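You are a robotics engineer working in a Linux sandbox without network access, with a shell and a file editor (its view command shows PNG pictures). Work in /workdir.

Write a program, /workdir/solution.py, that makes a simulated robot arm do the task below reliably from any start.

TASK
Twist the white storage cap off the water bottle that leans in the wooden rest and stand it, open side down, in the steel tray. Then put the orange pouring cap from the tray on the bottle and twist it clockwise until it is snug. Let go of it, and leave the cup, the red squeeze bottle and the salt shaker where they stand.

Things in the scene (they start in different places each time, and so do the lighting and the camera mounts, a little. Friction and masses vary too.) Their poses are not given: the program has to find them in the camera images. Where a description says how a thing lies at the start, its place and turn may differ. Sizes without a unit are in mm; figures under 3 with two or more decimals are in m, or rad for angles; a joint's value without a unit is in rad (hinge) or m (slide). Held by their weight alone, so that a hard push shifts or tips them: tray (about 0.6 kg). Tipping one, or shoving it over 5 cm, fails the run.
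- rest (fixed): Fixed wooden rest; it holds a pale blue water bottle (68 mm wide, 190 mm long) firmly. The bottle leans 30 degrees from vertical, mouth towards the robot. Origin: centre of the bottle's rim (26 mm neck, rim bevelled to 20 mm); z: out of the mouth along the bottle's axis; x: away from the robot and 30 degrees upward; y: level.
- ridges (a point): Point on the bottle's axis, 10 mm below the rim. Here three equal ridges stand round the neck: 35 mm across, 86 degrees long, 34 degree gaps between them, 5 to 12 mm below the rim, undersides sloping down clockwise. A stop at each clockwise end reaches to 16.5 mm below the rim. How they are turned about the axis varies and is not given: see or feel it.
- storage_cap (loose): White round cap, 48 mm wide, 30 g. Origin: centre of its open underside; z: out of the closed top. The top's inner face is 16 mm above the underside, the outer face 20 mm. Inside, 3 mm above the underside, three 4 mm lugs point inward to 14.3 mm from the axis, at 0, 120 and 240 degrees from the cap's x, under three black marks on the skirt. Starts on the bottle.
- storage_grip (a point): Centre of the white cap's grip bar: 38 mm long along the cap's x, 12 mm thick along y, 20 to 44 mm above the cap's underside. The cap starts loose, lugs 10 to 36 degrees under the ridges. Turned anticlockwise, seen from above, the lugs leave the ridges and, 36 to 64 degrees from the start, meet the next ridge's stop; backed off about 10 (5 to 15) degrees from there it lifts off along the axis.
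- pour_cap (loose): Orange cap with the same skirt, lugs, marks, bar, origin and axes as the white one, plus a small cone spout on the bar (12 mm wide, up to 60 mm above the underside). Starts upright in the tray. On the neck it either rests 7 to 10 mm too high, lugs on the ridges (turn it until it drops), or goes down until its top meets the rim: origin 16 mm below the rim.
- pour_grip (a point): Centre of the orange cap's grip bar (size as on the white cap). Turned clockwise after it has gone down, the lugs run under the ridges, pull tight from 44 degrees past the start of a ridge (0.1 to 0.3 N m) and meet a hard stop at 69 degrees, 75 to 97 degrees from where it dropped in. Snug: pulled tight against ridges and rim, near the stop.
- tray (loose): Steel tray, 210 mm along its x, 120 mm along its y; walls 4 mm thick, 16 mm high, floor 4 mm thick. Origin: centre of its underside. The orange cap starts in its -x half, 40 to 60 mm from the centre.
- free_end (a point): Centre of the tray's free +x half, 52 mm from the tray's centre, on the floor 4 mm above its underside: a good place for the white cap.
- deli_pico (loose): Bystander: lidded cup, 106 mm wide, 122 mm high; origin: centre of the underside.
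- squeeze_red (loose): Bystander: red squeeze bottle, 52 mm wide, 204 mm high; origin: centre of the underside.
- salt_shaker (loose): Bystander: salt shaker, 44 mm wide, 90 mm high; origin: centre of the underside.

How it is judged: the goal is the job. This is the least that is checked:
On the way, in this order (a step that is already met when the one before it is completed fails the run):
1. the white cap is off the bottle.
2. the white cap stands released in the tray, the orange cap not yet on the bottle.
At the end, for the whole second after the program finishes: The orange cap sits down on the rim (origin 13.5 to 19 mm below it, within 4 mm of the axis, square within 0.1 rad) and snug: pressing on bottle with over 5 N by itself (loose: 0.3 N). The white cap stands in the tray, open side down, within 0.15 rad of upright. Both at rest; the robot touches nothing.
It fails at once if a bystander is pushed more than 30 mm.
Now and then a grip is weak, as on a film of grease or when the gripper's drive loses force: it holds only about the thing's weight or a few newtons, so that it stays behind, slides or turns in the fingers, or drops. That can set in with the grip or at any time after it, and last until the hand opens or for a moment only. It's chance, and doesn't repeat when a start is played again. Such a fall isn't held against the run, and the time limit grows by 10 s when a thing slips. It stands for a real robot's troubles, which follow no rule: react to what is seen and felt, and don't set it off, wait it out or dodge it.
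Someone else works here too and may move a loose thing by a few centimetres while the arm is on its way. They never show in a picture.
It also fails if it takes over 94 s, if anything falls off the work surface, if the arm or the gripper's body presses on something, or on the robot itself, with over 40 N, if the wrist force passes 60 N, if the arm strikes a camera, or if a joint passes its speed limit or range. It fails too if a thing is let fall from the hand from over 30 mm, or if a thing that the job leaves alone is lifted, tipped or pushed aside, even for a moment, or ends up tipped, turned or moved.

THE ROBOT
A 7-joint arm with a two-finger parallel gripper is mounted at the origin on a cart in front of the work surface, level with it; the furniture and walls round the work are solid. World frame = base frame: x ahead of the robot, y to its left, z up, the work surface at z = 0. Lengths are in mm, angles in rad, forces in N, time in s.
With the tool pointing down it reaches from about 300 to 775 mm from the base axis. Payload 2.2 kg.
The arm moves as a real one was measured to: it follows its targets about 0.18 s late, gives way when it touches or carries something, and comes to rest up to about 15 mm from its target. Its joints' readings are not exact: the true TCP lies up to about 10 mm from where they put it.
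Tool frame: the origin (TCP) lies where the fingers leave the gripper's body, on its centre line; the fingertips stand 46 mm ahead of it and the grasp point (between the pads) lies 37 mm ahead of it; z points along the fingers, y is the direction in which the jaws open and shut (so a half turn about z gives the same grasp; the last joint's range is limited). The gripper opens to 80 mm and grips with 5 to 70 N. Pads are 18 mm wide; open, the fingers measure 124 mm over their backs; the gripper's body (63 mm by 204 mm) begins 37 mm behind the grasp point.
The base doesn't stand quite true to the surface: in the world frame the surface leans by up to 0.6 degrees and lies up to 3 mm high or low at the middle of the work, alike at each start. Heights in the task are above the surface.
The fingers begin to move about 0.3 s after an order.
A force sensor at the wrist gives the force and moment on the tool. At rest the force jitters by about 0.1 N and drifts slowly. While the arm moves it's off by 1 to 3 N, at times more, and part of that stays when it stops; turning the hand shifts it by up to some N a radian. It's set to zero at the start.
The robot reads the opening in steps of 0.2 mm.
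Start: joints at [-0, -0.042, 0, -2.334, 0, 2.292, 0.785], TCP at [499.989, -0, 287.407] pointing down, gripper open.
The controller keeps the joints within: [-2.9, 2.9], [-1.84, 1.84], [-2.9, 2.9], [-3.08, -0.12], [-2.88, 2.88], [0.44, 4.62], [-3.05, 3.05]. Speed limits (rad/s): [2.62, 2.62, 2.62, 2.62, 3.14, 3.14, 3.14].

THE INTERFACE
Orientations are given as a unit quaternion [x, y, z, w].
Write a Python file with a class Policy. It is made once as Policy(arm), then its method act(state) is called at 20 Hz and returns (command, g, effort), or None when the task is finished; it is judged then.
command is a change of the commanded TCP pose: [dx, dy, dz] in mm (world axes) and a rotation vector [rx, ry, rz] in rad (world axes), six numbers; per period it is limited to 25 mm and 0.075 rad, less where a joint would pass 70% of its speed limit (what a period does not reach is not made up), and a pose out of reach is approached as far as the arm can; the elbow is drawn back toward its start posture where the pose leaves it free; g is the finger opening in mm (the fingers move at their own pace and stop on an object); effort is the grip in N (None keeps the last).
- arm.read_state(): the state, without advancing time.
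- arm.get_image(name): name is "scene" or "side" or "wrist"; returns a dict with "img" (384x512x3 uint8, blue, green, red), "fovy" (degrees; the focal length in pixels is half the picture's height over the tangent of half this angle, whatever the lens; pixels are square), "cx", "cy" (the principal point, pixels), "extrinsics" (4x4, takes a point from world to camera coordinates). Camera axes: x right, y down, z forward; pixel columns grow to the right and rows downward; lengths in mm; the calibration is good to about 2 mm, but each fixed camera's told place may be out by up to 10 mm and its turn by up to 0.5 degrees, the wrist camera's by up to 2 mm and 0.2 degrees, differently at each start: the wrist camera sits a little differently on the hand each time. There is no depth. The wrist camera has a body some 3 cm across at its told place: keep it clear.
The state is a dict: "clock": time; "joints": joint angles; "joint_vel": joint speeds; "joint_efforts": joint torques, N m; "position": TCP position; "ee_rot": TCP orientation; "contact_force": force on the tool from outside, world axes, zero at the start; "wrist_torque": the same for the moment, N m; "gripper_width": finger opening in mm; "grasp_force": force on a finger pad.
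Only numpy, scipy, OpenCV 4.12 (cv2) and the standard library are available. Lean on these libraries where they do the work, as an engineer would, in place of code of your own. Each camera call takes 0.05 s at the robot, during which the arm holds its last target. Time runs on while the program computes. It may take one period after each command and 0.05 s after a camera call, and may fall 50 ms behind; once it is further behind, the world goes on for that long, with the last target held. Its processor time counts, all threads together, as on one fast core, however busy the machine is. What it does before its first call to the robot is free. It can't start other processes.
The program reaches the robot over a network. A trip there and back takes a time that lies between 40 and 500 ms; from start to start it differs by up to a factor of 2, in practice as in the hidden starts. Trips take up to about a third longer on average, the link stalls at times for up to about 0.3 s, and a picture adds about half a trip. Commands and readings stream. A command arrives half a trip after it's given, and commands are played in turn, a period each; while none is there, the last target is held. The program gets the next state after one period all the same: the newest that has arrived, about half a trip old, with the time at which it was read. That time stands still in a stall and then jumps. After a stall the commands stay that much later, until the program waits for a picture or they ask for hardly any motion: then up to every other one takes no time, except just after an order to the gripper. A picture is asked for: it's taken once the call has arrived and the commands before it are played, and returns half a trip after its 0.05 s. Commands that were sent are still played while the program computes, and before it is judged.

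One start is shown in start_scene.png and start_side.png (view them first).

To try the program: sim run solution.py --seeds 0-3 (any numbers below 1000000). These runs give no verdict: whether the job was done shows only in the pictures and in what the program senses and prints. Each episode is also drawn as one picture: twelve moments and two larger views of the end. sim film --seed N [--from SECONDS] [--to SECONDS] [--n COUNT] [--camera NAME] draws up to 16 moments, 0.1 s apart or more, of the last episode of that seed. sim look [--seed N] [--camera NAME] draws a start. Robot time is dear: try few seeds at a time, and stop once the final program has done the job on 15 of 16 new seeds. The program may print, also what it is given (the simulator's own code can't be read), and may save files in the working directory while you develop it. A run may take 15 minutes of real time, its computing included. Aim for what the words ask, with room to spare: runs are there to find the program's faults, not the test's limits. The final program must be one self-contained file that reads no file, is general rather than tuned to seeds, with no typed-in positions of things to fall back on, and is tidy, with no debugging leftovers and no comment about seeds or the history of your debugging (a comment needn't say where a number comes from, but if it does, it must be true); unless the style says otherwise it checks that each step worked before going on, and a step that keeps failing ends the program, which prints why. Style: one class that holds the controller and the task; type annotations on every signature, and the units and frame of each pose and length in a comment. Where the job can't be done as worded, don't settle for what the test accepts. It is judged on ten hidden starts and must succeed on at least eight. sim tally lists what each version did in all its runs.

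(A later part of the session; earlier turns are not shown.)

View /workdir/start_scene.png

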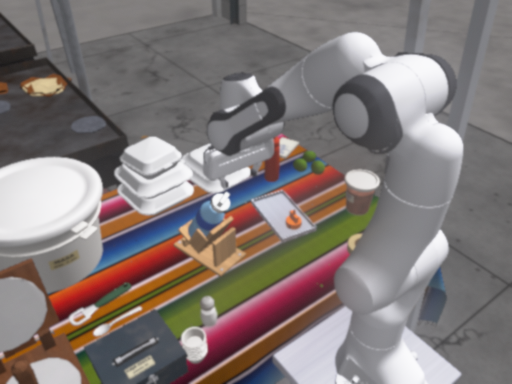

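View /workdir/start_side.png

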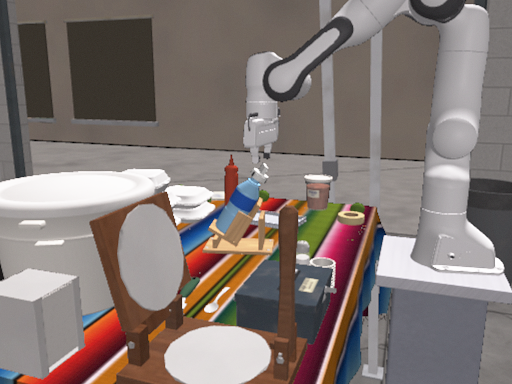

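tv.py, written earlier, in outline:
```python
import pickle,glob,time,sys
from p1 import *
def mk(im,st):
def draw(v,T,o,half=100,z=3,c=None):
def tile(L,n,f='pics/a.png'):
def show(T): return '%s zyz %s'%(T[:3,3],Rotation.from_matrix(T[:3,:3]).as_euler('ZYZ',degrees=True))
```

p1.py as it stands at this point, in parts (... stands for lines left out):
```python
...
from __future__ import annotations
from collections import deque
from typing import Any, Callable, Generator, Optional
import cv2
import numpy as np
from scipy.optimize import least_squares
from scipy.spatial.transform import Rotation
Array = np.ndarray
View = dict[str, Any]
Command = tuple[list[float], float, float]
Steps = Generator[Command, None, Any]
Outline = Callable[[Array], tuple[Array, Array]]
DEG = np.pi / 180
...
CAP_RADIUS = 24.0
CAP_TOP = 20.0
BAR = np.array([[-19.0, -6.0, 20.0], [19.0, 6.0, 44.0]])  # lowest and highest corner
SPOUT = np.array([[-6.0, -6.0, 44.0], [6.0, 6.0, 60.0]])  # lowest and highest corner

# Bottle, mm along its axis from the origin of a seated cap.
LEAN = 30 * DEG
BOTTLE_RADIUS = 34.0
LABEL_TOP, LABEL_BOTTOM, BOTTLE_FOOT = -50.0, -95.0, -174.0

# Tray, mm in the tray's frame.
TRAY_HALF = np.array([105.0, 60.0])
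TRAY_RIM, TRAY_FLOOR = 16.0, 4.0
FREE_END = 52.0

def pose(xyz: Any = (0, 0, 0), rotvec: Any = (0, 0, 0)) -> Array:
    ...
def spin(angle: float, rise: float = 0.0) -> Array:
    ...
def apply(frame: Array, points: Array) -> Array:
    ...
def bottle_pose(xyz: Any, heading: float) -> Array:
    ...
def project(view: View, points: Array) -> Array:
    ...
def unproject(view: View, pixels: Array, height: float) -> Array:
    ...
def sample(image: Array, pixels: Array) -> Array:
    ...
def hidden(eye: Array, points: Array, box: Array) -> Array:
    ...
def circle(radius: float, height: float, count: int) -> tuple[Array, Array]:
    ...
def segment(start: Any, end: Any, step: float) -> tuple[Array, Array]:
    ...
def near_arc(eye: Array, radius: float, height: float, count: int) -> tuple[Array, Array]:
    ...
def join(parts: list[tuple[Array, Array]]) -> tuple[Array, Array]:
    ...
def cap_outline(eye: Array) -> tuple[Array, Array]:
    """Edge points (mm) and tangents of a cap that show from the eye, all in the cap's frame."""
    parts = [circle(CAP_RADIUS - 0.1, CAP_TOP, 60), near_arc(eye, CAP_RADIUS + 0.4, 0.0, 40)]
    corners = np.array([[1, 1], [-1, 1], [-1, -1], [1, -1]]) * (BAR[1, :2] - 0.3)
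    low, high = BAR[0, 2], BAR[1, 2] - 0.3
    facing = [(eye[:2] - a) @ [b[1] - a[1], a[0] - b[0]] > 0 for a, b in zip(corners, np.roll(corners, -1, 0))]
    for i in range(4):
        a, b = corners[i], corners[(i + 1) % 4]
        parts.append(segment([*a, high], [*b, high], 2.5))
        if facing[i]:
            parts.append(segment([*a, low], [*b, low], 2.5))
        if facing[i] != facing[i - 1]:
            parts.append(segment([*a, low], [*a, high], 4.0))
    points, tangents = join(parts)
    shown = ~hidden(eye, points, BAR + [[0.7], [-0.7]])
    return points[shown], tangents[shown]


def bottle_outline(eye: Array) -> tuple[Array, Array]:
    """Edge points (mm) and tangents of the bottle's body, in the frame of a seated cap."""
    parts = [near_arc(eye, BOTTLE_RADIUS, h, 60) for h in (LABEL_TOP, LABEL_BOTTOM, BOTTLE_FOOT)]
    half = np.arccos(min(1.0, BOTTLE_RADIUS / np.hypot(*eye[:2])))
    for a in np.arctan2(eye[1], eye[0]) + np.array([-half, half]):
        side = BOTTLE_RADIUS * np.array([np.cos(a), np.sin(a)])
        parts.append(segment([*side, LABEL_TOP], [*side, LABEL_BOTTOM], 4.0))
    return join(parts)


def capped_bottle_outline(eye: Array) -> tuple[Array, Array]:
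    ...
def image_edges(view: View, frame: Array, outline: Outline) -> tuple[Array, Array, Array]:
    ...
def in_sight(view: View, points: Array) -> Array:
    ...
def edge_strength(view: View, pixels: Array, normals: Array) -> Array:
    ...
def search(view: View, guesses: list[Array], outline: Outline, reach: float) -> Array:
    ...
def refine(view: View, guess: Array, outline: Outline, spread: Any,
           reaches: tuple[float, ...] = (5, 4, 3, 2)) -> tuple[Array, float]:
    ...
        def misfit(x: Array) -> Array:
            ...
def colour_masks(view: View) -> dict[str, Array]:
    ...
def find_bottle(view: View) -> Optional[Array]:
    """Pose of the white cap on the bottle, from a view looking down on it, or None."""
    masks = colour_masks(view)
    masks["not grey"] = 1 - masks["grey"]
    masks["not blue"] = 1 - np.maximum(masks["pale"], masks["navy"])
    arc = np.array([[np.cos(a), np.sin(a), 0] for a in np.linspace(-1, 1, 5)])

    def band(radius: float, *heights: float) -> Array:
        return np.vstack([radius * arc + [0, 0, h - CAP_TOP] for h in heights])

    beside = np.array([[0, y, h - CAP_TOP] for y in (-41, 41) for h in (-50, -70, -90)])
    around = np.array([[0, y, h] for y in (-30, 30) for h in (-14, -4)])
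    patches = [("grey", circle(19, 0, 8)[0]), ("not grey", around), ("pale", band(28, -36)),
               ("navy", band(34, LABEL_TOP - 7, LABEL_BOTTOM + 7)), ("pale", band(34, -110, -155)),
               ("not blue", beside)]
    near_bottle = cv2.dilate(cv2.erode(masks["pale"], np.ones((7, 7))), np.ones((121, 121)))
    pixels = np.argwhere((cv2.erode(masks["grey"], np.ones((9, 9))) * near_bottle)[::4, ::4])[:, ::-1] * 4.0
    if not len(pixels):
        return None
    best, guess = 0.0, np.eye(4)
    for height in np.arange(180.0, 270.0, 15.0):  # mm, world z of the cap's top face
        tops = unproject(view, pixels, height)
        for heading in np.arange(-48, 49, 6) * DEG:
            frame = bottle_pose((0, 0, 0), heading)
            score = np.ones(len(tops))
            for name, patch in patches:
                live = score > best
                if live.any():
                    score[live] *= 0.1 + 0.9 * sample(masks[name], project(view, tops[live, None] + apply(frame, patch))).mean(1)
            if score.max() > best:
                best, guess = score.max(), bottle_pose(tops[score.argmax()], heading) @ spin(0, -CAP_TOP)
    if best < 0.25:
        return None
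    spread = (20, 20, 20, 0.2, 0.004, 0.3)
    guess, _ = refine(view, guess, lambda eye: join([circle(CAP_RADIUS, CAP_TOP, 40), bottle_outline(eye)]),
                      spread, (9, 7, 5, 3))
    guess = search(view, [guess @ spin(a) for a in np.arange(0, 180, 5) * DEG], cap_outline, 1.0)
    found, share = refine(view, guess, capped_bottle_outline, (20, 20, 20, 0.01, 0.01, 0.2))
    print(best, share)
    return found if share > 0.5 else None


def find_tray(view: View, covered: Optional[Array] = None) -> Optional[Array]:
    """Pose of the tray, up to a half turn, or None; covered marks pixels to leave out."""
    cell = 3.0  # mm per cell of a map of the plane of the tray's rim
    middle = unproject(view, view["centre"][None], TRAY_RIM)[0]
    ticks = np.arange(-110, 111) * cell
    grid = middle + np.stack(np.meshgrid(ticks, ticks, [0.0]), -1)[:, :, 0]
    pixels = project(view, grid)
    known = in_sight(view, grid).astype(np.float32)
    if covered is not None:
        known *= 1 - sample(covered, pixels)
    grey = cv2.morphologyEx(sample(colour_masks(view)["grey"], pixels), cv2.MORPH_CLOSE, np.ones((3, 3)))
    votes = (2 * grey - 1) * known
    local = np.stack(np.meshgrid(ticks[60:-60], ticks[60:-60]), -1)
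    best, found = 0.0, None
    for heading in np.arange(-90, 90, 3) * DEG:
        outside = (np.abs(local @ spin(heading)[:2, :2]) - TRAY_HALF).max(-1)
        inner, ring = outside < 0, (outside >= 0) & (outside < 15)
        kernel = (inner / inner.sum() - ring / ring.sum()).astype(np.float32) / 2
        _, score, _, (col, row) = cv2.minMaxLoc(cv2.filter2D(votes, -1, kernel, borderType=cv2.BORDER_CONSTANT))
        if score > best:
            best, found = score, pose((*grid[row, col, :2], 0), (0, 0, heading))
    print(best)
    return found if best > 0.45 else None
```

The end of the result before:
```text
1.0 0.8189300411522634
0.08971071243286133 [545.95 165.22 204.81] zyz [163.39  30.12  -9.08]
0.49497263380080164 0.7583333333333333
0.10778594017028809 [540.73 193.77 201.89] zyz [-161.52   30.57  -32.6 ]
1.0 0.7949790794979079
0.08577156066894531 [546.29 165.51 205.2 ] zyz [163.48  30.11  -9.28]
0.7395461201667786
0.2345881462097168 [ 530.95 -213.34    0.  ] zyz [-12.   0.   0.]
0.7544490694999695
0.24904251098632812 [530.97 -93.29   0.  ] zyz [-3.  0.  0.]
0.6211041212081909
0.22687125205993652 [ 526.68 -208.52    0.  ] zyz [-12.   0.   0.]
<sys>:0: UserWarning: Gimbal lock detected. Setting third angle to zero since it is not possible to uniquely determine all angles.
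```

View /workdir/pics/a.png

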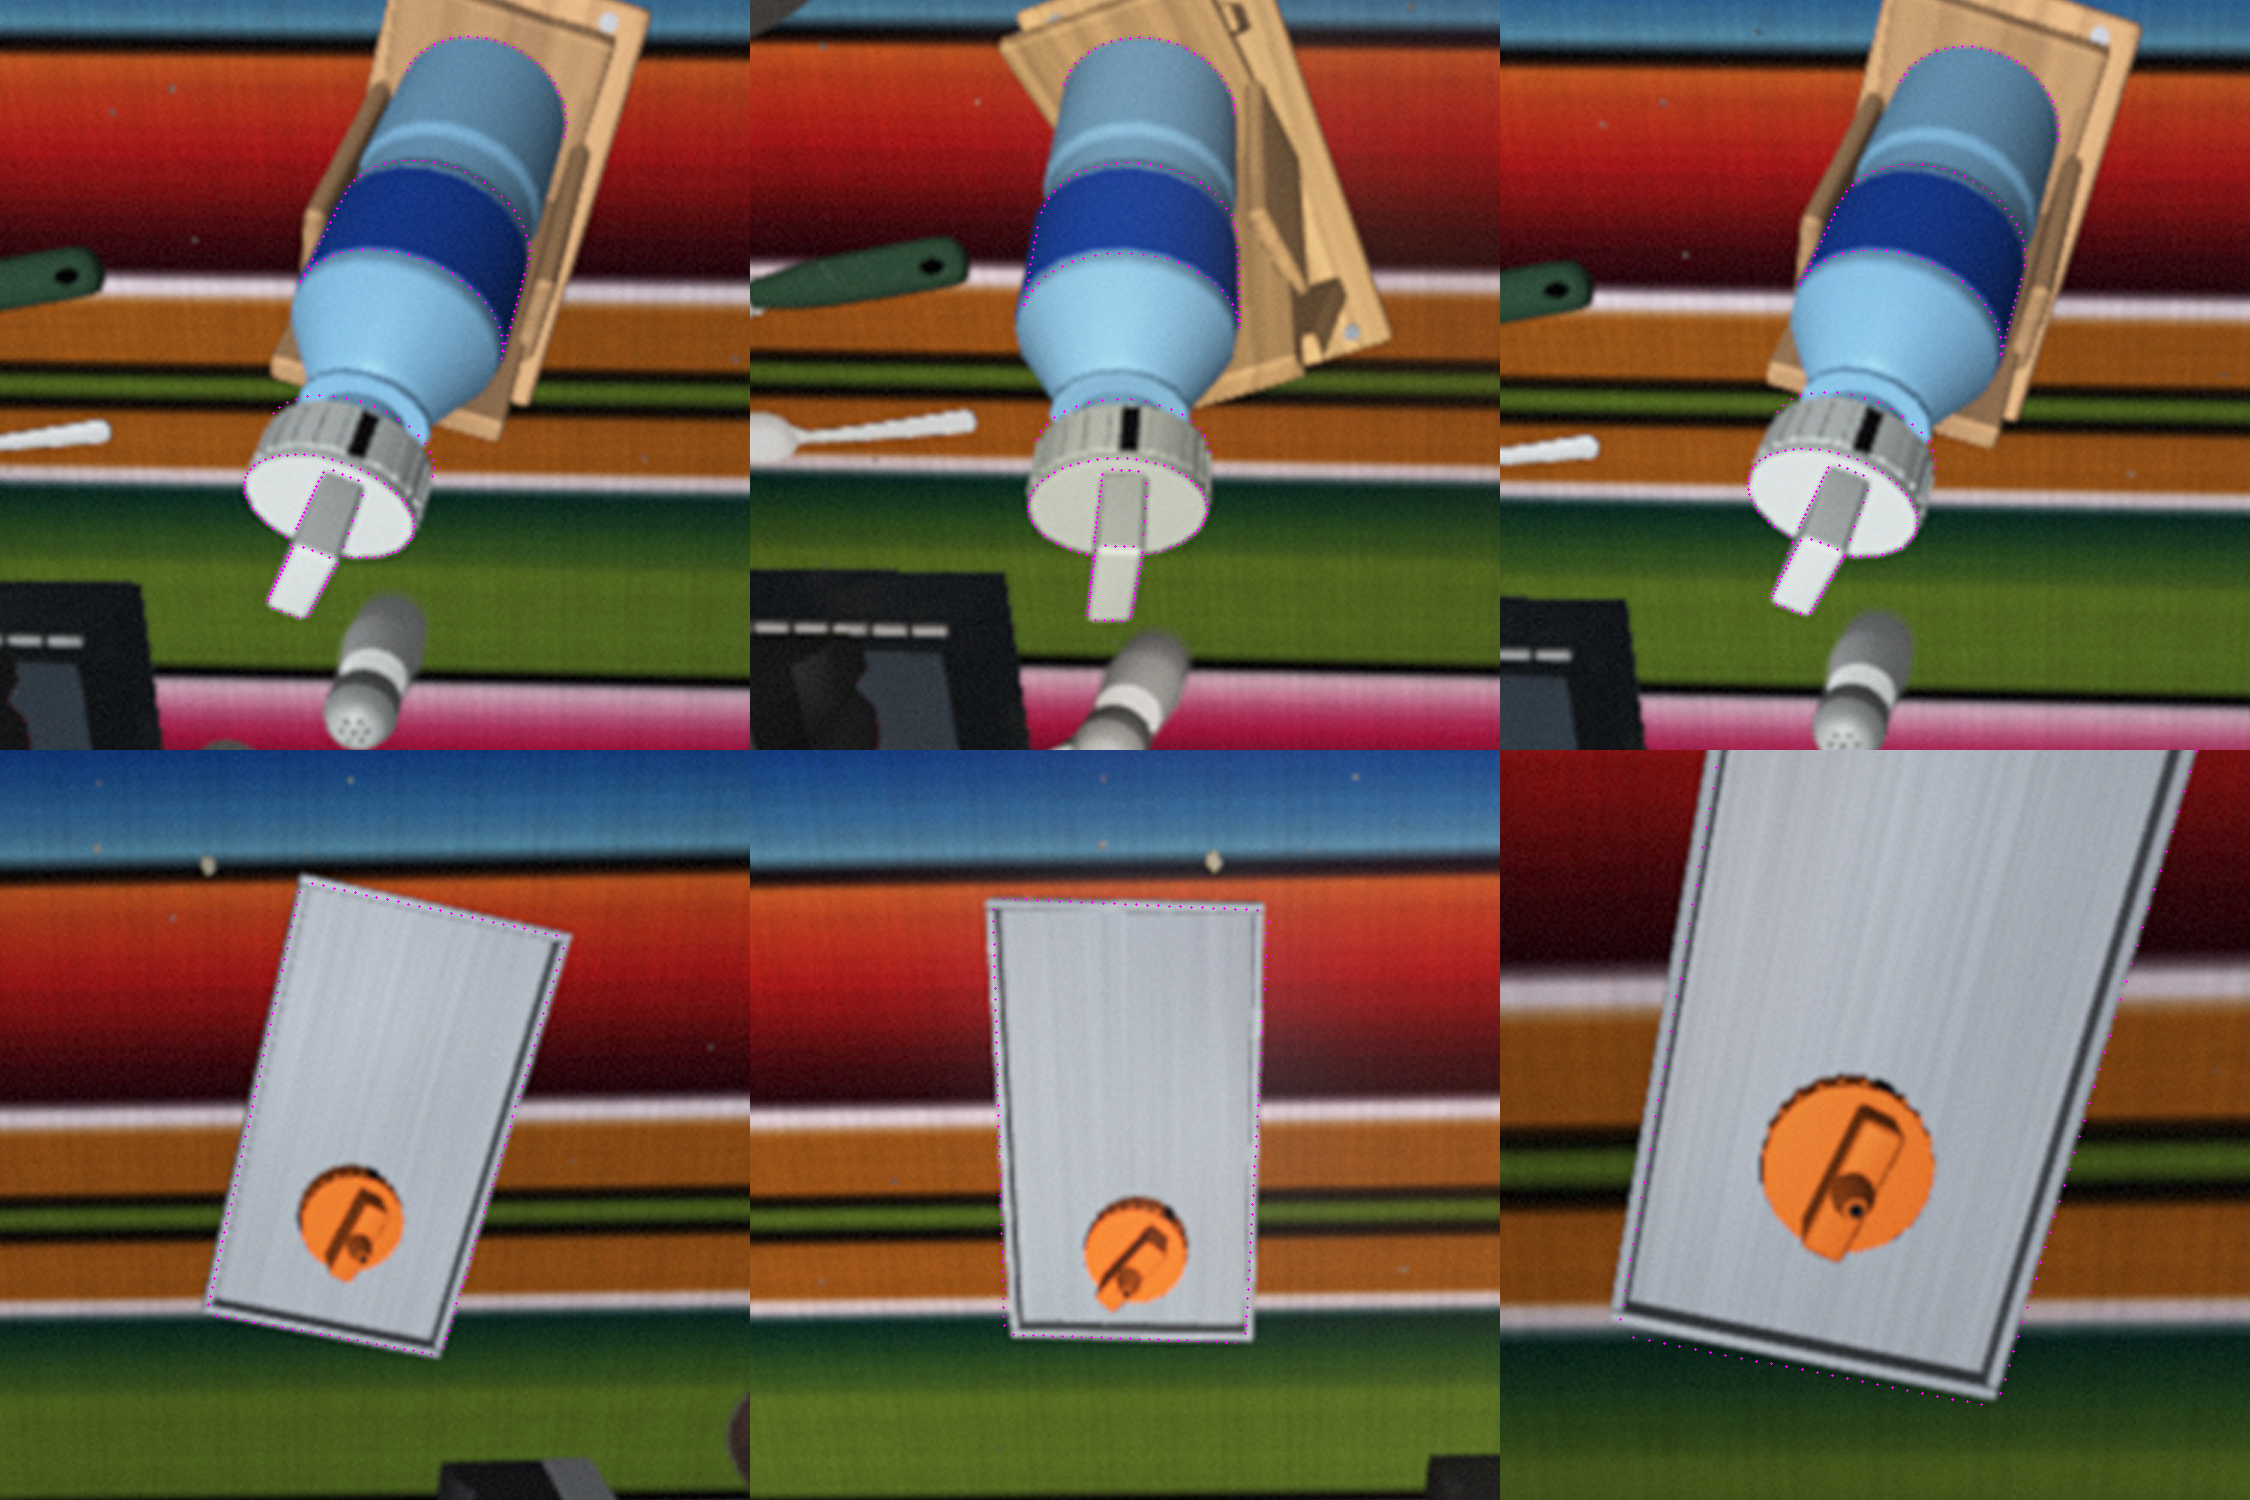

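```bash
cd /workdir; cat > cal.py <<'E'
from tv import *
import p1,warnings; warnings.simplefilter('ignore')
V=[mk(i[1],i[3]) for i in pickle.load(open('d/q.pkl','rb'))[0]]
P=[[mk(i[1],i[3]) for i in pickle.load(open(f,'rb'))[0]] for f in sorted(glob.glob('d/p*.pkl'))]
p1.LABEL_TOP=-49;p1.LABEL_BOTTOM=-91
T=find_bottle(V[0]); T1=find_bottle(P[1][4])
L=[];S=[(V[0],T),(P[1][4],T1)]
for v in V[1:5]:
    g=search(v,[T],cap_outline,10)
    F,s=refine(v,g,cap_outline,(10,10,10,.005,.005,.1)); print('cap',s,show(F))
    F2,s=refine(v,F,capped_bottle_outline,(10,10,10,.05,.05,.1)); print('all',s,show(F2)); L.append(draw(v,F2,capped_bottle_outline,90,4)); S.append((v,F2))
def peak(v,T,mkf,vals):
    sc=[]
    for x in vals:
        _,px,n=image_edges(v,T,mkf(x)); sc.append(edge_strength(v,px[:,None],n).mean() if len(px) else 0)
    return vals[np.argmax(sc)]
def sil(r):
    def f(eye):
        h=np.arccos(r/np.hypot(*eye[:2])); a0=np.arctan2(eye[1],eye[0])
        return join([segment([r*np.cos(a),r*np.sin(a),-50],[r*np.cos(a),r*np.sin(a),-90],3) for a in (a0-h,a0+h)])
    return f
for v,T in S:
    print([round(float(x),1) for x in [peak(v,T,lambda h:(lambda e:near_arc(e,r,h,90)),np.arange(h0-6,h0+6,.2)) for r,h0 in ((34,-49),(34,-91),(34,-174),(24.4,0))]+[peak(v,T,sil,np.arange(32,37,.1)),peak(v,T,lambda r:(lambda e:circle(r,20,90)),np.arange(22,26,.1))]])
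for v in V[6:8]:
    g=search(v,[pose((483,-200,4),(0,0,a)) for a in np.arange(0,180,5)*DEG],cap_outline,25)
    F,s=refine(v,g,cap_outline,(10,10,10,.005,.005,.1)); print('or',s,show(F)); L.append(draw(v,F,cap_outline,90,4))
tile(L,3)
E
python3 cal.py
```

View /workdir/pics/a.png

```text
1.0 0.8312236286919831
0.5489805781218965 0.7983193277310925
cap 0.917910447761194 [543.97 172.63 203.05] zyz [163.23  30.07  -8.63]
all 0.8294930875576036 [543.84 172.33 205.26] zyz [163.75  30.95 -10.25]
cap 0.8731343283582089 [542.68 172.45 202.88] zyz [163.52  30.1   -8.78]
all 0.7741935483870968 [542.96 172.26 204.  ] zyz [163.6   30.96  -8.93]
cap 0.9242424242424242 [544.46 171.   203.94] zyz [163.1   30.13  -8.78]
all 0.8490566037735849 [544.63 171.45 204.99] zyz [163.51  30.82  -8.88]
cap 0.9166666666666666 [545.94 172.89 204.51] zyz [163.32  30.2   -8.76]
all 0.8693467336683417 [546.14 172.82 204.69] zyz [163.09  31.05  -8.52]
[-51.0, -91.0, -173.6, 2.2, 34.6, 23.6]
[-51.4, -91.2, -173.4, 2.4, 34.6, 23.5]
[-54.8, -95.6, -168.2, 3.4, 34.1, 23.8]
[-55.0, -97.0, -168.2, 2.8, 34.1, 23.8]
[-53.8, -95.6, -168.2, 2.8, 34.2, 23.8]
[-48.8, -90.6, -168.4, 1.6, 34.5, 23.9]
or 0.9022556390977443 [ 489.88 -196.77    6.91] zyz [98.5   0.1  56.15]
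or 0.9172932330827067 [ 489.17 -194.46    7.52] zyz [148.69   0.08   6.01]
```

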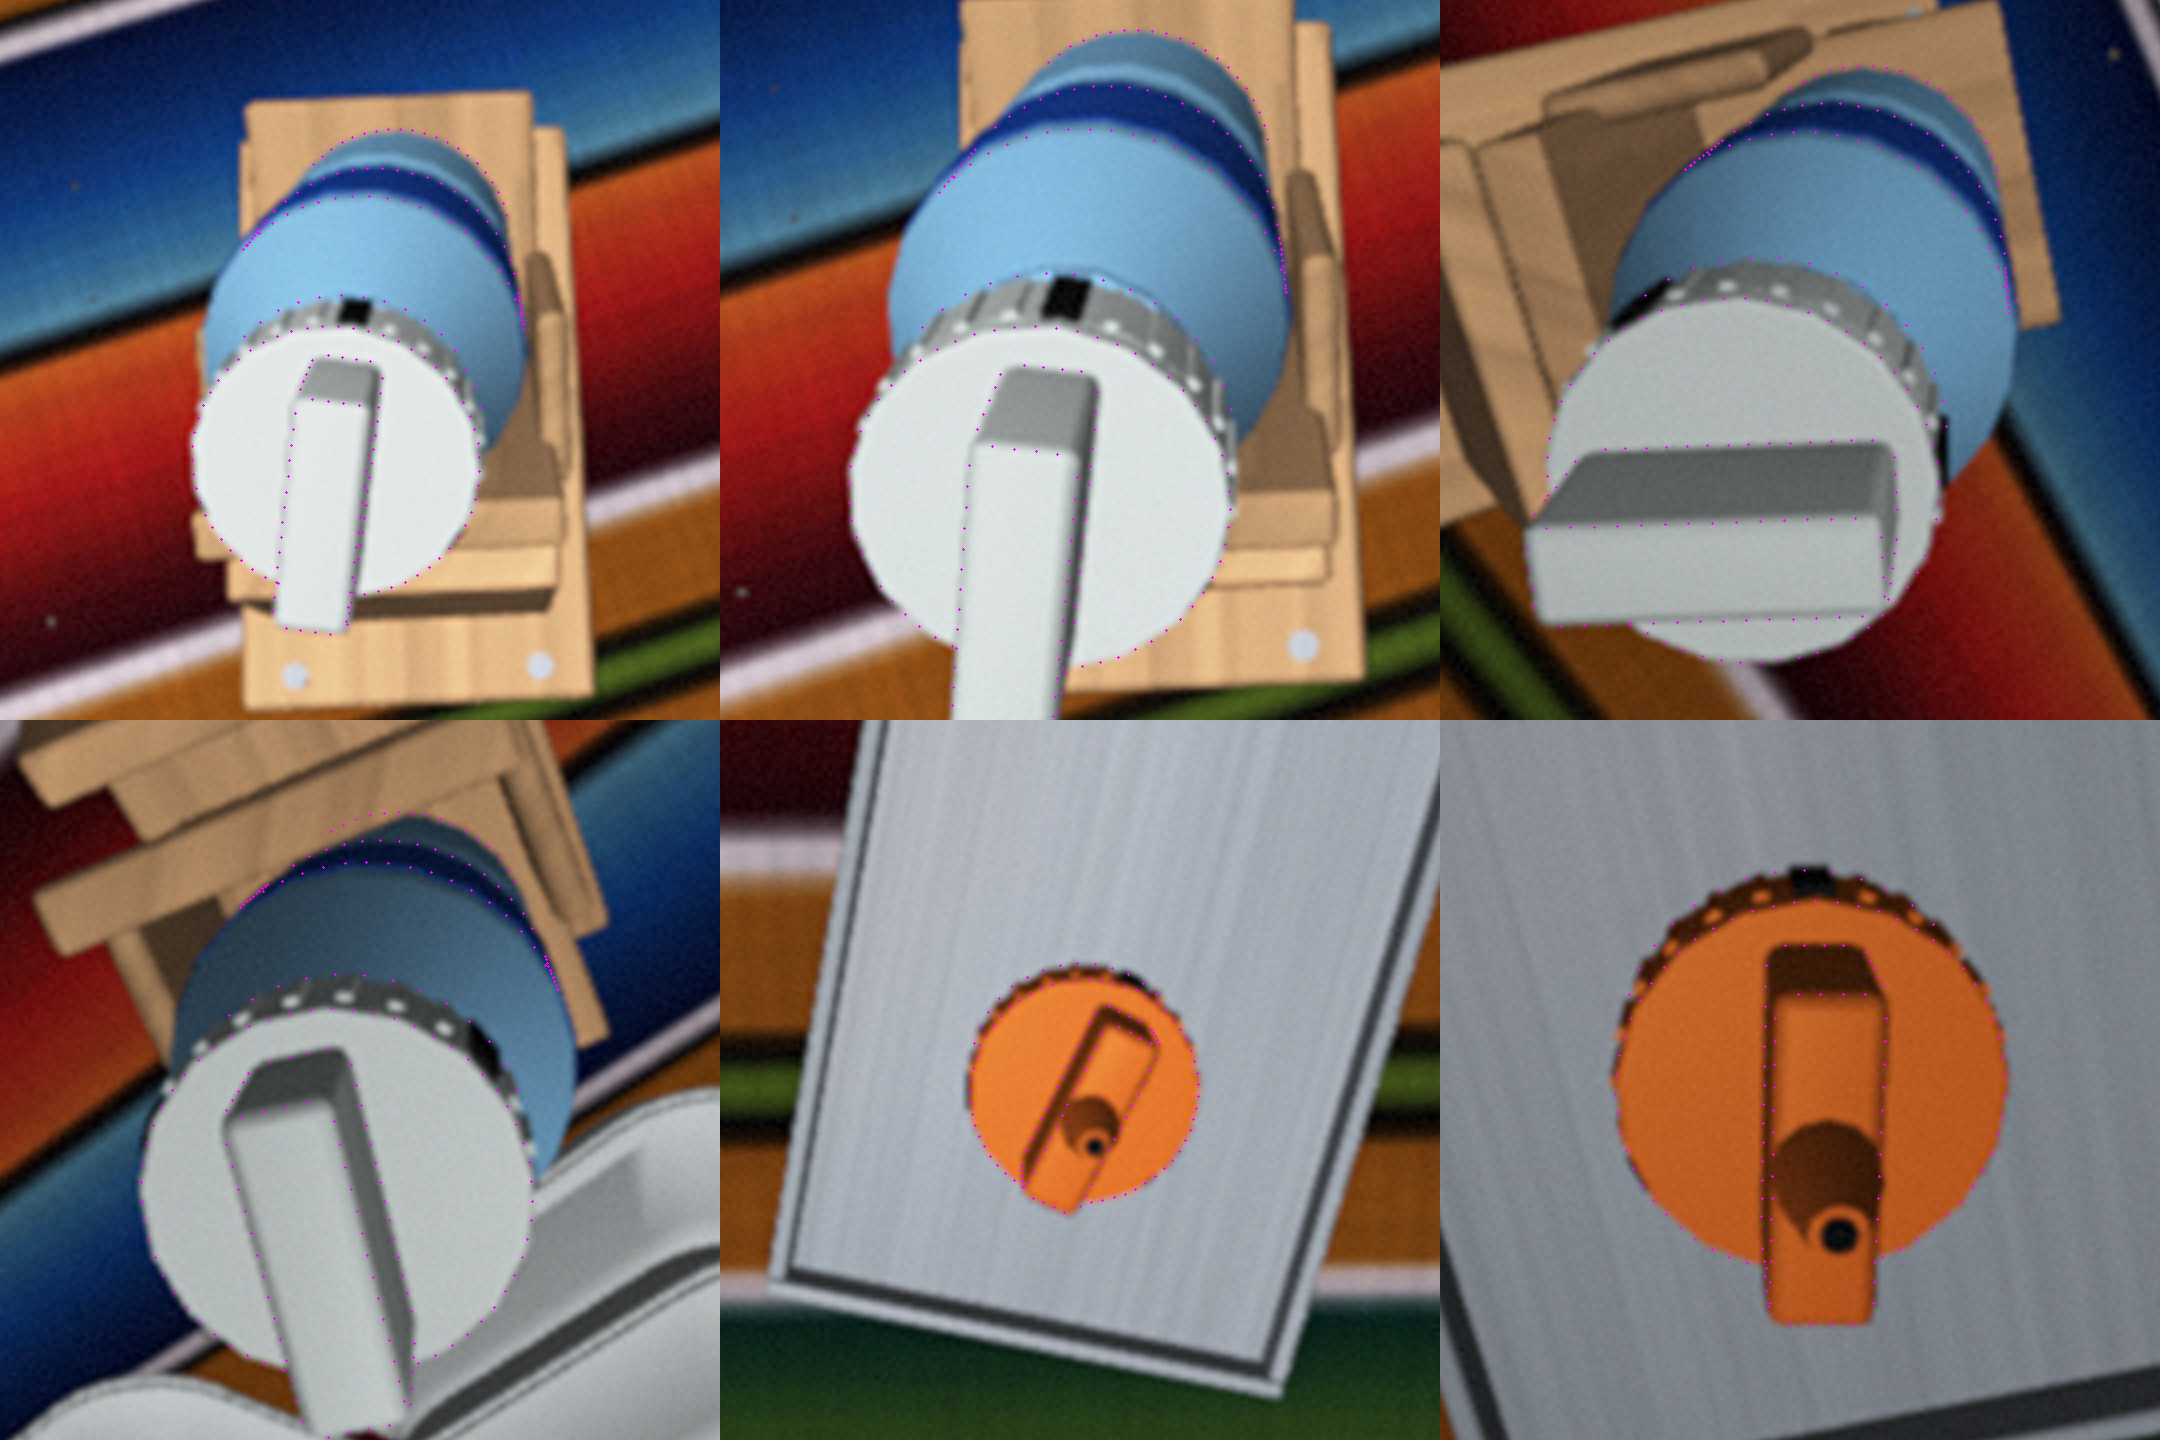

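```bash
cd /workdir; python3 - <<'E'
s=open('p1.py').read()
s=s.replace("-50.0, -95.0, -174.0","-51.5, -91.5, -174.0").replace("BOTTLE_RADIUS = 34.0","BOTTLE_RADIUS, LABEL_RADIUS = 33.6, 34.5")
s=s.replace("circle(CAP_RADIUS - 0.1, CAP_TOP, 60), near_arc(eye, CAP_RADIUS + 0.4, 0.0, 40)","circle(CAP_RADIUS - 0.2, CAP_TOP, 60), near_arc(eye, CAP_RADIUS, 1.5, 40)")
s=s.replace("""    parts = [near_arc(eye, BOTTLE_RADIUS, h, 60) for h in (LABEL_TOP, LABEL_BOTTOM, BOTTLE_FOOT)]
    half = np.arccos(min(1.0, BOTTLE_RADIUS /""","""    parts = [near_arc(eye, LABEL_RADIUS, LABEL_TOP, 60), near_arc(eye, LABEL_RADIUS, LABEL_BOTTOM, 60),
             near_arc(eye, BOTTLE_RADIUS, BOTTLE_FOOT, 60)]
    half = np.arccos(min(1.0, LABEL_RADIUS /""").replace("side = BOTTLE_RADIUS *","side = LABEL_RADIUS *")
s=s.replace("    print(best, share)\n","").replace("    print(best)\n","")
open('p1.py','w').write(s)
E
cat > p2.py <<'E'


FLIP = pose(rotvec=(np.pi, 0, 0))
GRIP = spin(0, 70.0) @ FLIP  # tool frame in the frame of a gripped cap


def difference(a: Array, b: Array) -> Array:
    """The shift (mm) and turn (rad), world axes, that take pose b to pose a."""
    return np.r_[a[:3, 3] - b[:3, 3], Rotation.from_matrix(a[:3, :3] @ b[:3, :3].T).as_rotvec()]


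def shifted(frame: Array, change: Array) -> Array:
    """A pose after a shift (mm) and a turn (rad) about its own origin, world axes."""
    out = pose(frame[:3, 3] + change[:3], change[3:])
    out[:3, :3] = out[:3, :3] @ frame[:3, :3]
    return out


def wrap(angle: float, period: float = 2 * np.pi) -> float:
    """The angle (rad) nearest zero that differs from the given one by whole periods."""
    return (angle + period / 2) % period - period / 2


def swing_twist(frame: Array) -> tuple[Array, float, float]:
    """Split a frame with z roughly up into its lean (rotation vector) and its twist (rad).

    The third value is about the twist at which a hand coming down that z has its last joint
    in mid-range; the twist is given within half a turn of it.
    """
    axis = frame[:3, 2]
    swing = np.cross([0, 0, 1], axis) / np.sinc(np.arccos(np.clip(axis[2], -1, 1)) / np.pi)
    rest = pose(rotvec=-swing) @ frame
    bearing = np.arctan2(frame[1, 3], frame[0, 3])
    middle = np.pi / 4 + bearing + 2 * (axis[1] * np.cos(bearing) - axis[0] * np.sin(bearing))
    return swing, middle + wrap(np.arctan2(rest[1, 0], rest[0, 0]) - middle), middle


def within_reach(frame: Array, period: float, offset: float) -> Array:
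    """Turn a frame by whole periods (rad) to lie nearest offset (rad) from the wrist's mid-range."""
    _, twist, middle = swing_twist(frame)
    return frame @ spin(wrap(twist - middle - offset, period) - (twist - middle - offset))


class Policy:
    def __init__(self, arm: Any) -> None:
        self.arm = arm
        self.state = {}
        self.opening, self.effort = 80.0, 40.0
        self.bias = np.zeros(6)
        self.history = deque(maxlen=14)
        self.steps = self.task()

    def act(self, state):
        self.fresh = state["clock"] > self.state.get("clock", -1)
        self.state = state
        self.hand = pose(state["position"], Rotation.from_quat(state["ee_rot"]).as_rotvec())
        return next(self.steps, None)

    def step(self, goal, track=1.0):
        self.history.append((goal, self.bias.copy()))
        if self.fresh and len(self.history) == self.history.maxlen and np.any(track):
            past = list(self.history)
            errors = np.array([difference(g, self.hand) for g, _ in past[:-3]])
            error = errors[np.linalg.norm(errors * [1, 1, 1, 200, 200, 200], axis=1).argmin()]
            wanted = np.clip(0.2 * (past[-8][1] + error - self.bias), -np.r_[1,1,1,.004,.004,.004], np.r_[1,1,1,.004,.004,.004])
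            axes = goal[:3, :3]
            self.bias += ((wanted.reshape(2, 3) @ axes * np.broadcast_to(track, 6).reshape(2, 3)) @ axes.T).ravel()
        self.goal = goal
        target = shifted(goal, self.bias)
        change, self.target = difference(target, self.target), target
        return change.tolist(), self.opening, self.effort

    def wait(self, seconds, track=1.0):
        for _ in range(round(seconds * 20)):
            yield self.step(self.goal, track)

    def move(self, goal, speed=250.0, track=1.0):
        start = self.goal
        (swing0, twist0, _), (swing1, twist1, _) = swing_twist(start @ FLIP), swing_twist(goal @ FLIP)
        distance = np.linalg.norm(goal[:3, 3] - start[:3, 3])
        turn = np.linalg.norm(swing1 - swing0) + abs(twist1 - twist0)
        seconds = max(distance / speed, turn / 0.85, np.sqrt(distance / 200), np.sqrt(turn / 0.8), 0.1)
        for u in (1 - np.cos(np.linspace(0, np.pi, int(seconds * 20) + 2)[1:])) / 2:
            yield self.step(pose(start[:3, 3] * (1 - u) + goal[:3, 3] * u, swing0 * (1 - u) + swing1 * u)
                            @ spin(twist0 * (1 - u) + twist1 * u) @ FLIP, track)

    def settle(self, tolerance=1.0):
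        recent = deque(maxlen=3)
        for _ in range(40):
            yield self.step(self.goal)
            if self.fresh:
                recent.append(difference(self.goal, self.hand) * [1, 1, 1, 100, 100, 100])
                if len(recent) == 3 and np.abs(recent[-1]).max() < tolerance and np.ptp(recent, axis=0).max() < 0.4 * tolerance:
                    return

    def look(self):
        shot = self.arm.get_image("wrist")
        state = self.arm.read_state()
        return {"img": shot["img"], "smooth": cv2.GaussianBlur(shot["img"].astype(np.float32), (0, 0), 0.6),
                "extrinsics": shot["extrinsics"], "eye": np.linalg.inv(shot["extrinsics"])[:3, 3],
                "focal": shot["img"].shape[0] / 2 / np.tan(shot["fovy"] * DEG / 2),
                "centre": np.array([shot["cx"], shot["cy"]]), "width": state["gripper_width"],
                "hand": pose(state["position"], Rotation.from_quat(state["ee_rot"]).as_rotvec())}

    def wrench(self):
        return (np.array([self.state["contact_force"], self.state["wrist_torque"]]) @ (self.goal @ FLIP)[:3, :3]).ravel()

    def task(self):
        self.goal = self.target = self.hand
        yield from self.move(pose((590, 170, 450)) @ FLIP)
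        yield from self.settle(4)
        cap = within_reach(find_bottle(self.look()), np.pi, -30 * DEG)
        self.opening = 45
        yield from self.move(cap @ spin(0, 55) @ GRIP)
        yield from self.settle(1.5)
        v = self.look()
        cap = search(v, [cap], cap_outline, 14)
        cap, share = refine(v, cap, cap_outline, (10, 10, 10, .005, .005, .1))
        print(cap, share)
        self.tag='approach'
        yield from self.move(cap @ GRIP, 60)
        yield from self.settle(.6)
        self.tag='close'
        self.opening = 0
        yield from self.wait(1.2, 0)
        self.look()
        self.tag='push'
        for d in ((0,0,-4),(0,0,0),(4,0,0),(0,0,0)):
            yield from self.move(cap @ pose(d) @ GRIP, track=0)
            yield from self.wait(.6, 0)
        self.tag='turn'
        a = 0; w0 = self.wrench()
        while a < 75 * DEG and (self.wrench() - w0)[5] > -0.3:
            a += (1.5 if a < 30 * DEG else .5) * DEG
            yield self.step(cap @ spin(a) @ GRIP, 0)
        a = np.arctan2(*(np.linalg.inv(cap) @ self.hand)[1::-1, 0])
        print('stop', a / DEG)
        yield from self.wait(.5, 0)
        self.tag='back'
        yield from self.move(cap @ spin(a - 11 * DEG) @ GRIP, track=0)
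        yield from self.wait(.5, 0)
        self.tag='lift'
        w0 = self.wrench()
        for h in np.arange(0, 30, .75):
            yield self.step(cap @ spin(a - 11 * DEG, h) @ GRIP, 0)
            if (self.wrench() - w0)[2] < -12: print('stuck'); return
        self.tag='look'
        for h in (35, 70, 110):
            yield from self.move(cap @ spin(a - 11 * DEG, h) @ GRIP)
            yield from self.settle()
            self.look()
        yield from self.move(pose((590, -170, 400)) @ FLIP)
        yield from self.settle(4)
        print(find_tray(self.look()))
E
cat > devtail.py <<'E'


import pickle as _pk, time as _t, traceback as _tb
_Base = Policy
class Policy(_Base):
    def __init__(self, arm):
        self._log=[]; self._views=[]; self.tag=''; self._id='%d'%(_t.time()*1000%1e9)
        super().__init__(arm)
    def _where(self):
        g=self.steps; n=[]
        while g is not None and hasattr(g,'gi_frame') and g.gi_frame is not None:
            n.append(g.gi_frame.f_code.co_name); g=g.gi_yieldfrom
        return '/'.join(n[1:])+self.tag
    def act(self, st):
        try: c=super().act(st)
        except Exception: print(_tb.format_exc()); c=None
        self._log.append((st,self.goal.copy(),self.bias.copy(),self._where(),self.opening))
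        if c is None or (st['clock']>90 and len(self._log)%40==0):
            _pk.dump((self._views,self._log),open('d/r%s.pkl'%self._id,'wb'))
            if c is None: print('log',self._id)
        return c
    def look(self):
        v=super().look(); self._views.append({**{k:x for k,x in v.items() if k!='smooth'},'t':self.state['clock']}); return v
E
cat > lg.py <<'E'
from tv import *
import warnings; warnings.simplefilter('ignore')
FLIP = pose(rotvec=(np.pi, 0, 0))
def load(i=None):
    f=sorted(glob.glob('d/r*.pkl'))[i if isinstance(i,int) else -1] if not isinstance(i,str) else 'd/r%s.pkl'%i
    V,L=pickle.load(open(f,'rb'))
    for v in V: v['smooth']=cv2.GaussianBlur(v['img'].astype(np.float32),(0,0),.6)
    return V,L
def dump(L,t0,t1,k=2):
    ref=None
    for st,g,b,tag,op in [l for l in L if t0<=l[0]['clock']<=t1][::k]:
        H=pose(st['position'],Rotation.from_quat(st['ee_rot']).as_rotvec())@FLIP; G=g@FLIP
        if ref is None: ref=np.linalg.inv(G)
        def f(T): T=ref@T; return ' '.join('%5.1f'%x for x in np.r_[T[:3,3],Rotation.from_matrix(T[:3,:3]).as_euler('zyx',degrees=True)[::-1]])
        Rr=ref[:3,:3]
        print('%5.2f g[%5.1f %5.1f] h[%s] b[%s] F[%s] M[%s] w%4.1f %2.0f %s'%(st['clock'],(ref@G)[2,3],np.degrees(np.arctan2((ref@G)[1,0],(ref@G)[0,0])),f(H),' '.join('%4.1f'%x for x in np.r_[Rr@b[:3],(Rr@b[3:])[2]/DEG]),' '.join('%5.1f'%x for x in Rr@st['contact_force']),' '.join('%5.2f'%x for x in Rr@st['wrist_torque']),st['gripper_width'],st['grasp_force'],tag[-24:]))
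def phases(L):
    p=None
    for l in L:
        if l[3]!=p: p=l[3]; print('%.1f:%s'%(l[0]['clock'],p),end=' ')
    print()
if __name__=='__main__':
    a=sys.argv[1]; V,L=load(int(a) if a[0]=='-' else a)
    if len(sys.argv)>2: dump(L,float(sys.argv[2]),float(sys.argv[3]),int(sys.argv[4]) if len(sys.argv)>4 else 2)
    else:
        phases(L); tile([cv2.putText(v['img'].copy(),'%.1f'%v['t'],(5,25),0,.8,(255,255,255),2) for v in V],4)
E
cat p1.py p2.py devtail.py > dev.py; sim run dev.py --seeds 0; python3 lg.py -1
```

View /workdir/pics/a.png

```text
seed 0: stopped at 20.64 s: the force at the wrist passed 60 N (20.64 s, 0.06 s of it while the program computed)
  peaks (forces smoothed over 0.04 s; joint_speed as a share of its limit): {'wrist_N': 61.15, 'joint_speed': 0.5}
  printed:
    [[ 8.06456914e-01  3.48879924e-01 -4.77399251e-01  5.45812482e+02]
     [-3.27284524e-01  9.35800624e-01  1.31003941e-01  1.77778426e+02]
     [ 4.92455162e-01  5.05963524e-02  8.68865883e-01  1.88862136e+02]
     [ 0.00000000e+00  0.00000000e+00  0.00000000e+00  1.00000000e+00]] 0.31343283582089554
    stop 4.63194932658559
seed 0 drawn, picture: /workdir/pics/film_4_0.png
1 run
Traceback (most recent call last):
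  File "/workdir/lg.py", line 23, in <module>
    a=sys.argv[1]; V,L=load(int(a) if a[0]=='-' else a)
                       ~~~~^^^^^^^^^^^^^^^^^^^^^^^^^^^^
  File "/workdir/lg.py", line 5, in load
    f=sorted(glob.glob('d/r*.pkl'))[i if isinstance(i,int) else -1] if not isinstance(i,str) else 'd/r%s.pkl'%i
      ~~~~~~~~~~~~~~~~~~~~~~~~~~~~~^^^^^^^^^^^^^^^^^^^^^^^^^^^^^^^^
IndexError: list index out of range
```

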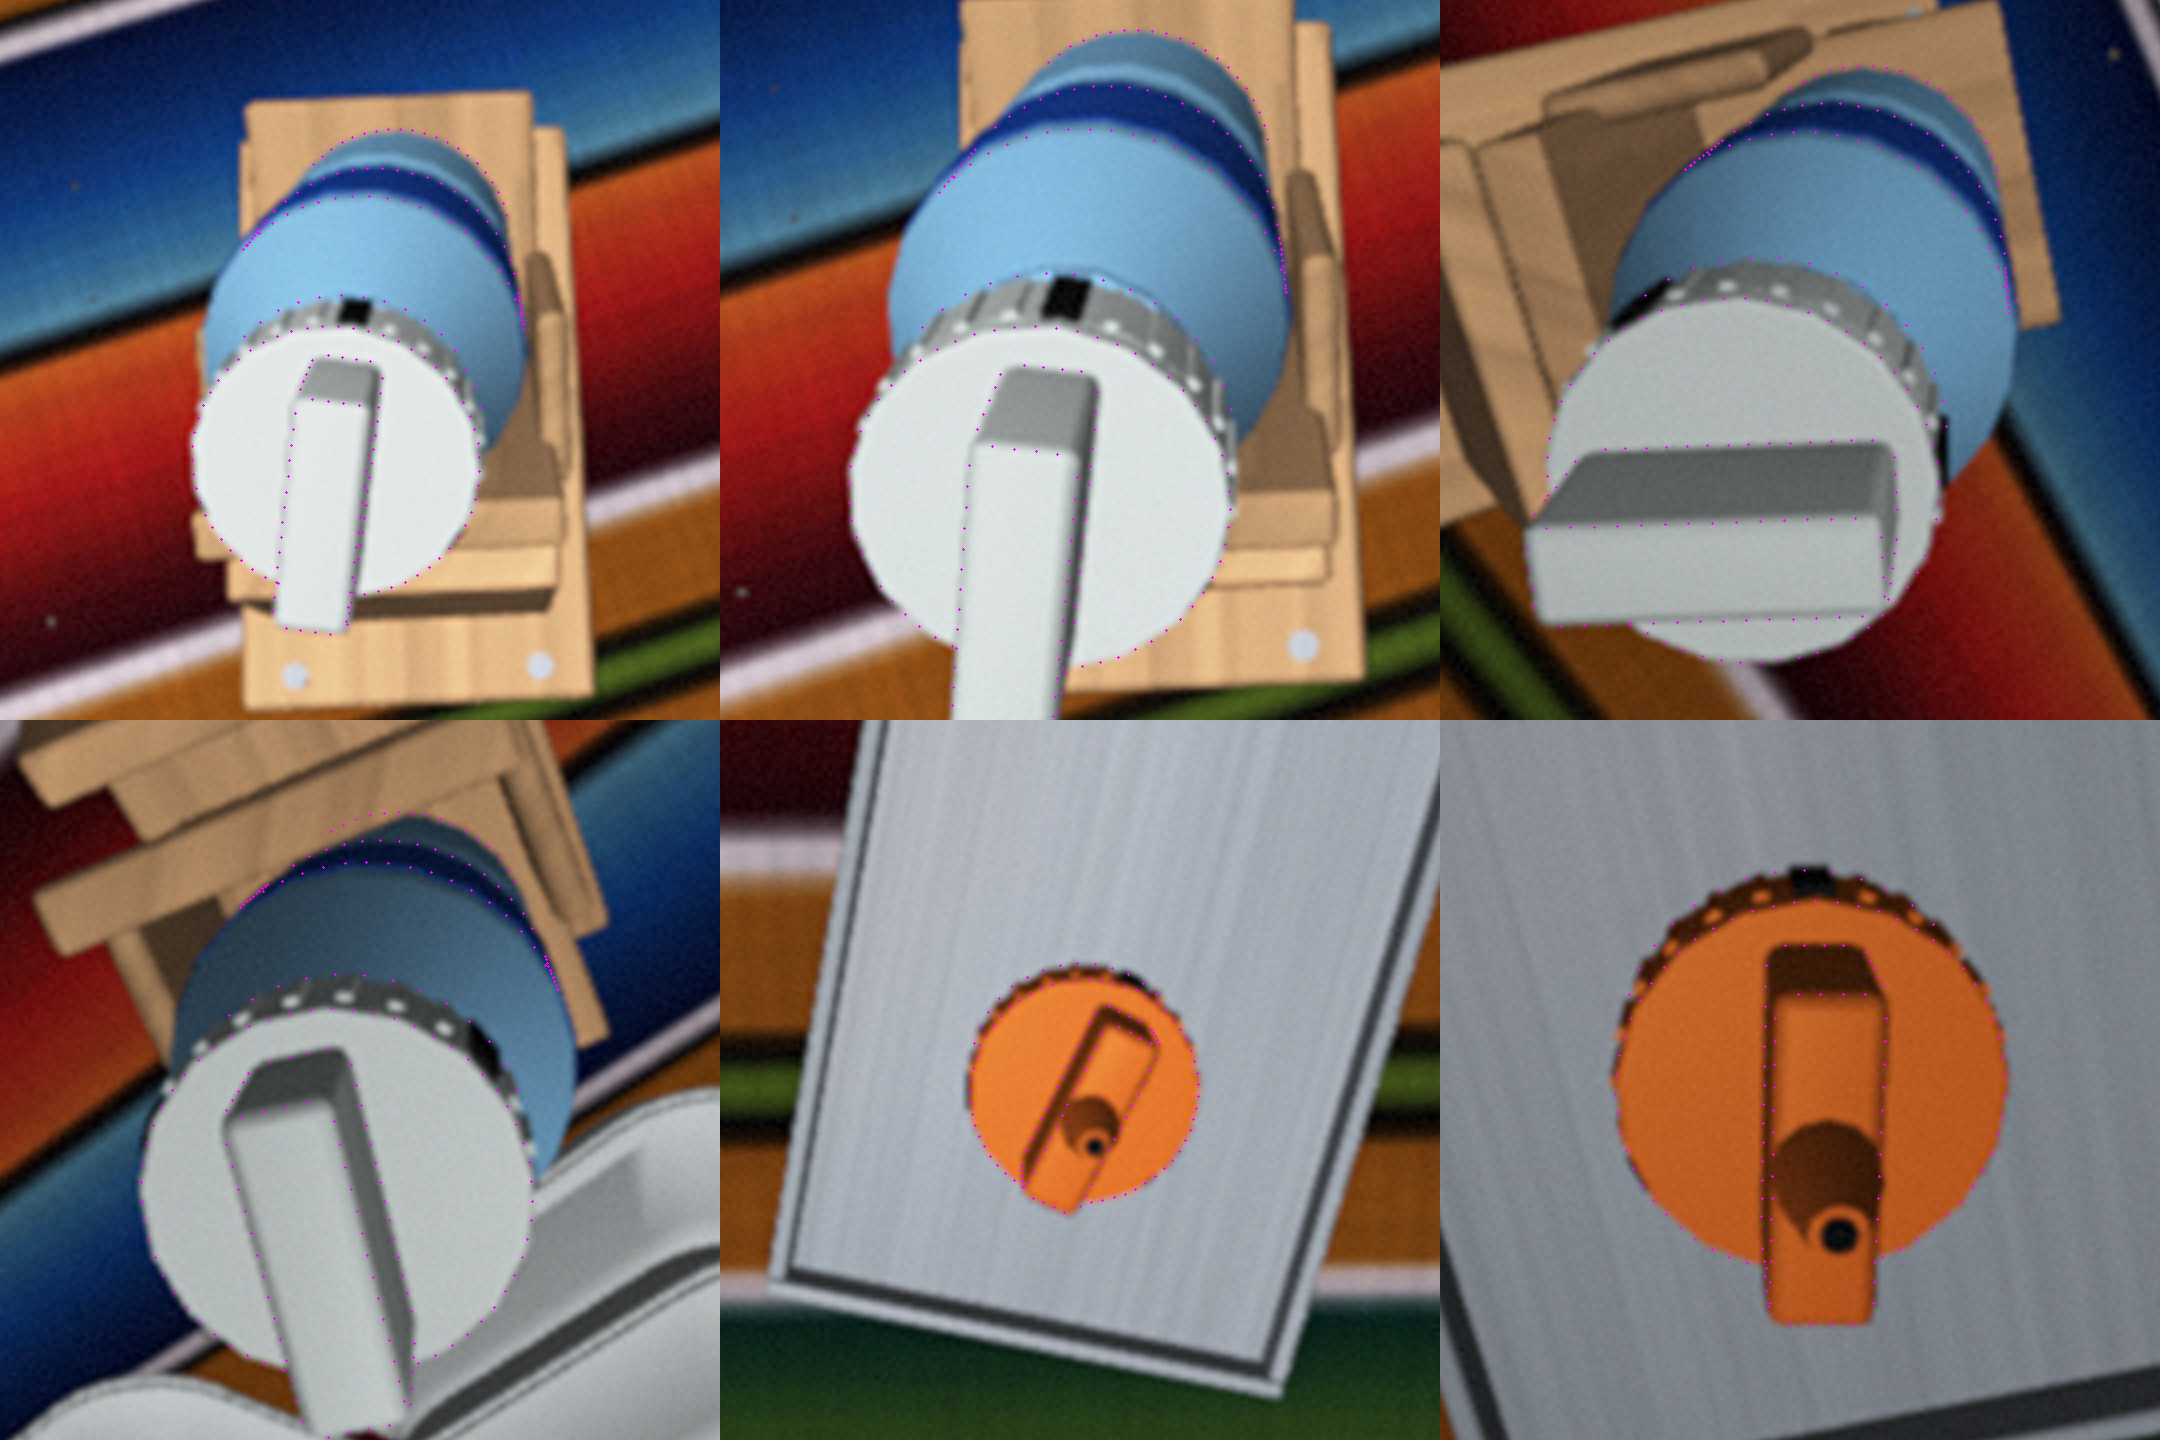

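```bash
cd /workdir; sim film --seed 0 --from 2 --to 12 --n 12 --camera wrist
python3 - <<'E'
s=open('devtail.py').read()
a=s.index("        self._log.append"); b=s.index("        return c")
s=s[:a]+"        _pk.dump((st,self.goal.copy(),self.bias.copy(),self._where(),self.opening),self._f); self._f.flush()\n"+s[b:]
s=s.replace("        super().__init__(arm)","        self._f=open('d/r%s.pkl'%self._id,'wb'); print('log',self._id)\n        super().__init__(arm)")
s=s.replace("self._views.append({**{k:x for k,x in v.items() if k!='smooth'},'t':self.state['clock']})","_pk.dump({**{k:x for k,x in v.items() if k!='smooth'},'t':self.state['clock'],'tag':self._where()},self._f)")
s=s.replace("_t.time()*1000%1e9","_t.time()*100%1e8").replace("'%d'%(_t.time()*100%1e8)","'%d_%d'%(_t.time()%1e6,np.random.default_rng().integers(100))")
open('devtail.py','w').write(s)
s=open('lg.py').read()
s=s.replace("    V,L=pickle.load(open(f,'rb'))\n","""    V,L=[],[]; h=open(f,'rb')
    while True:
        try: x=pickle.load(h)
        except Exception: break
        (V if isinstance(x,dict) else L).append(x)
""")
open('lg.py','w').write(s)
E
```

```text
picture: /workdir/pics/part_0_0.png
```

View /workdir/pics/part_0_0.png

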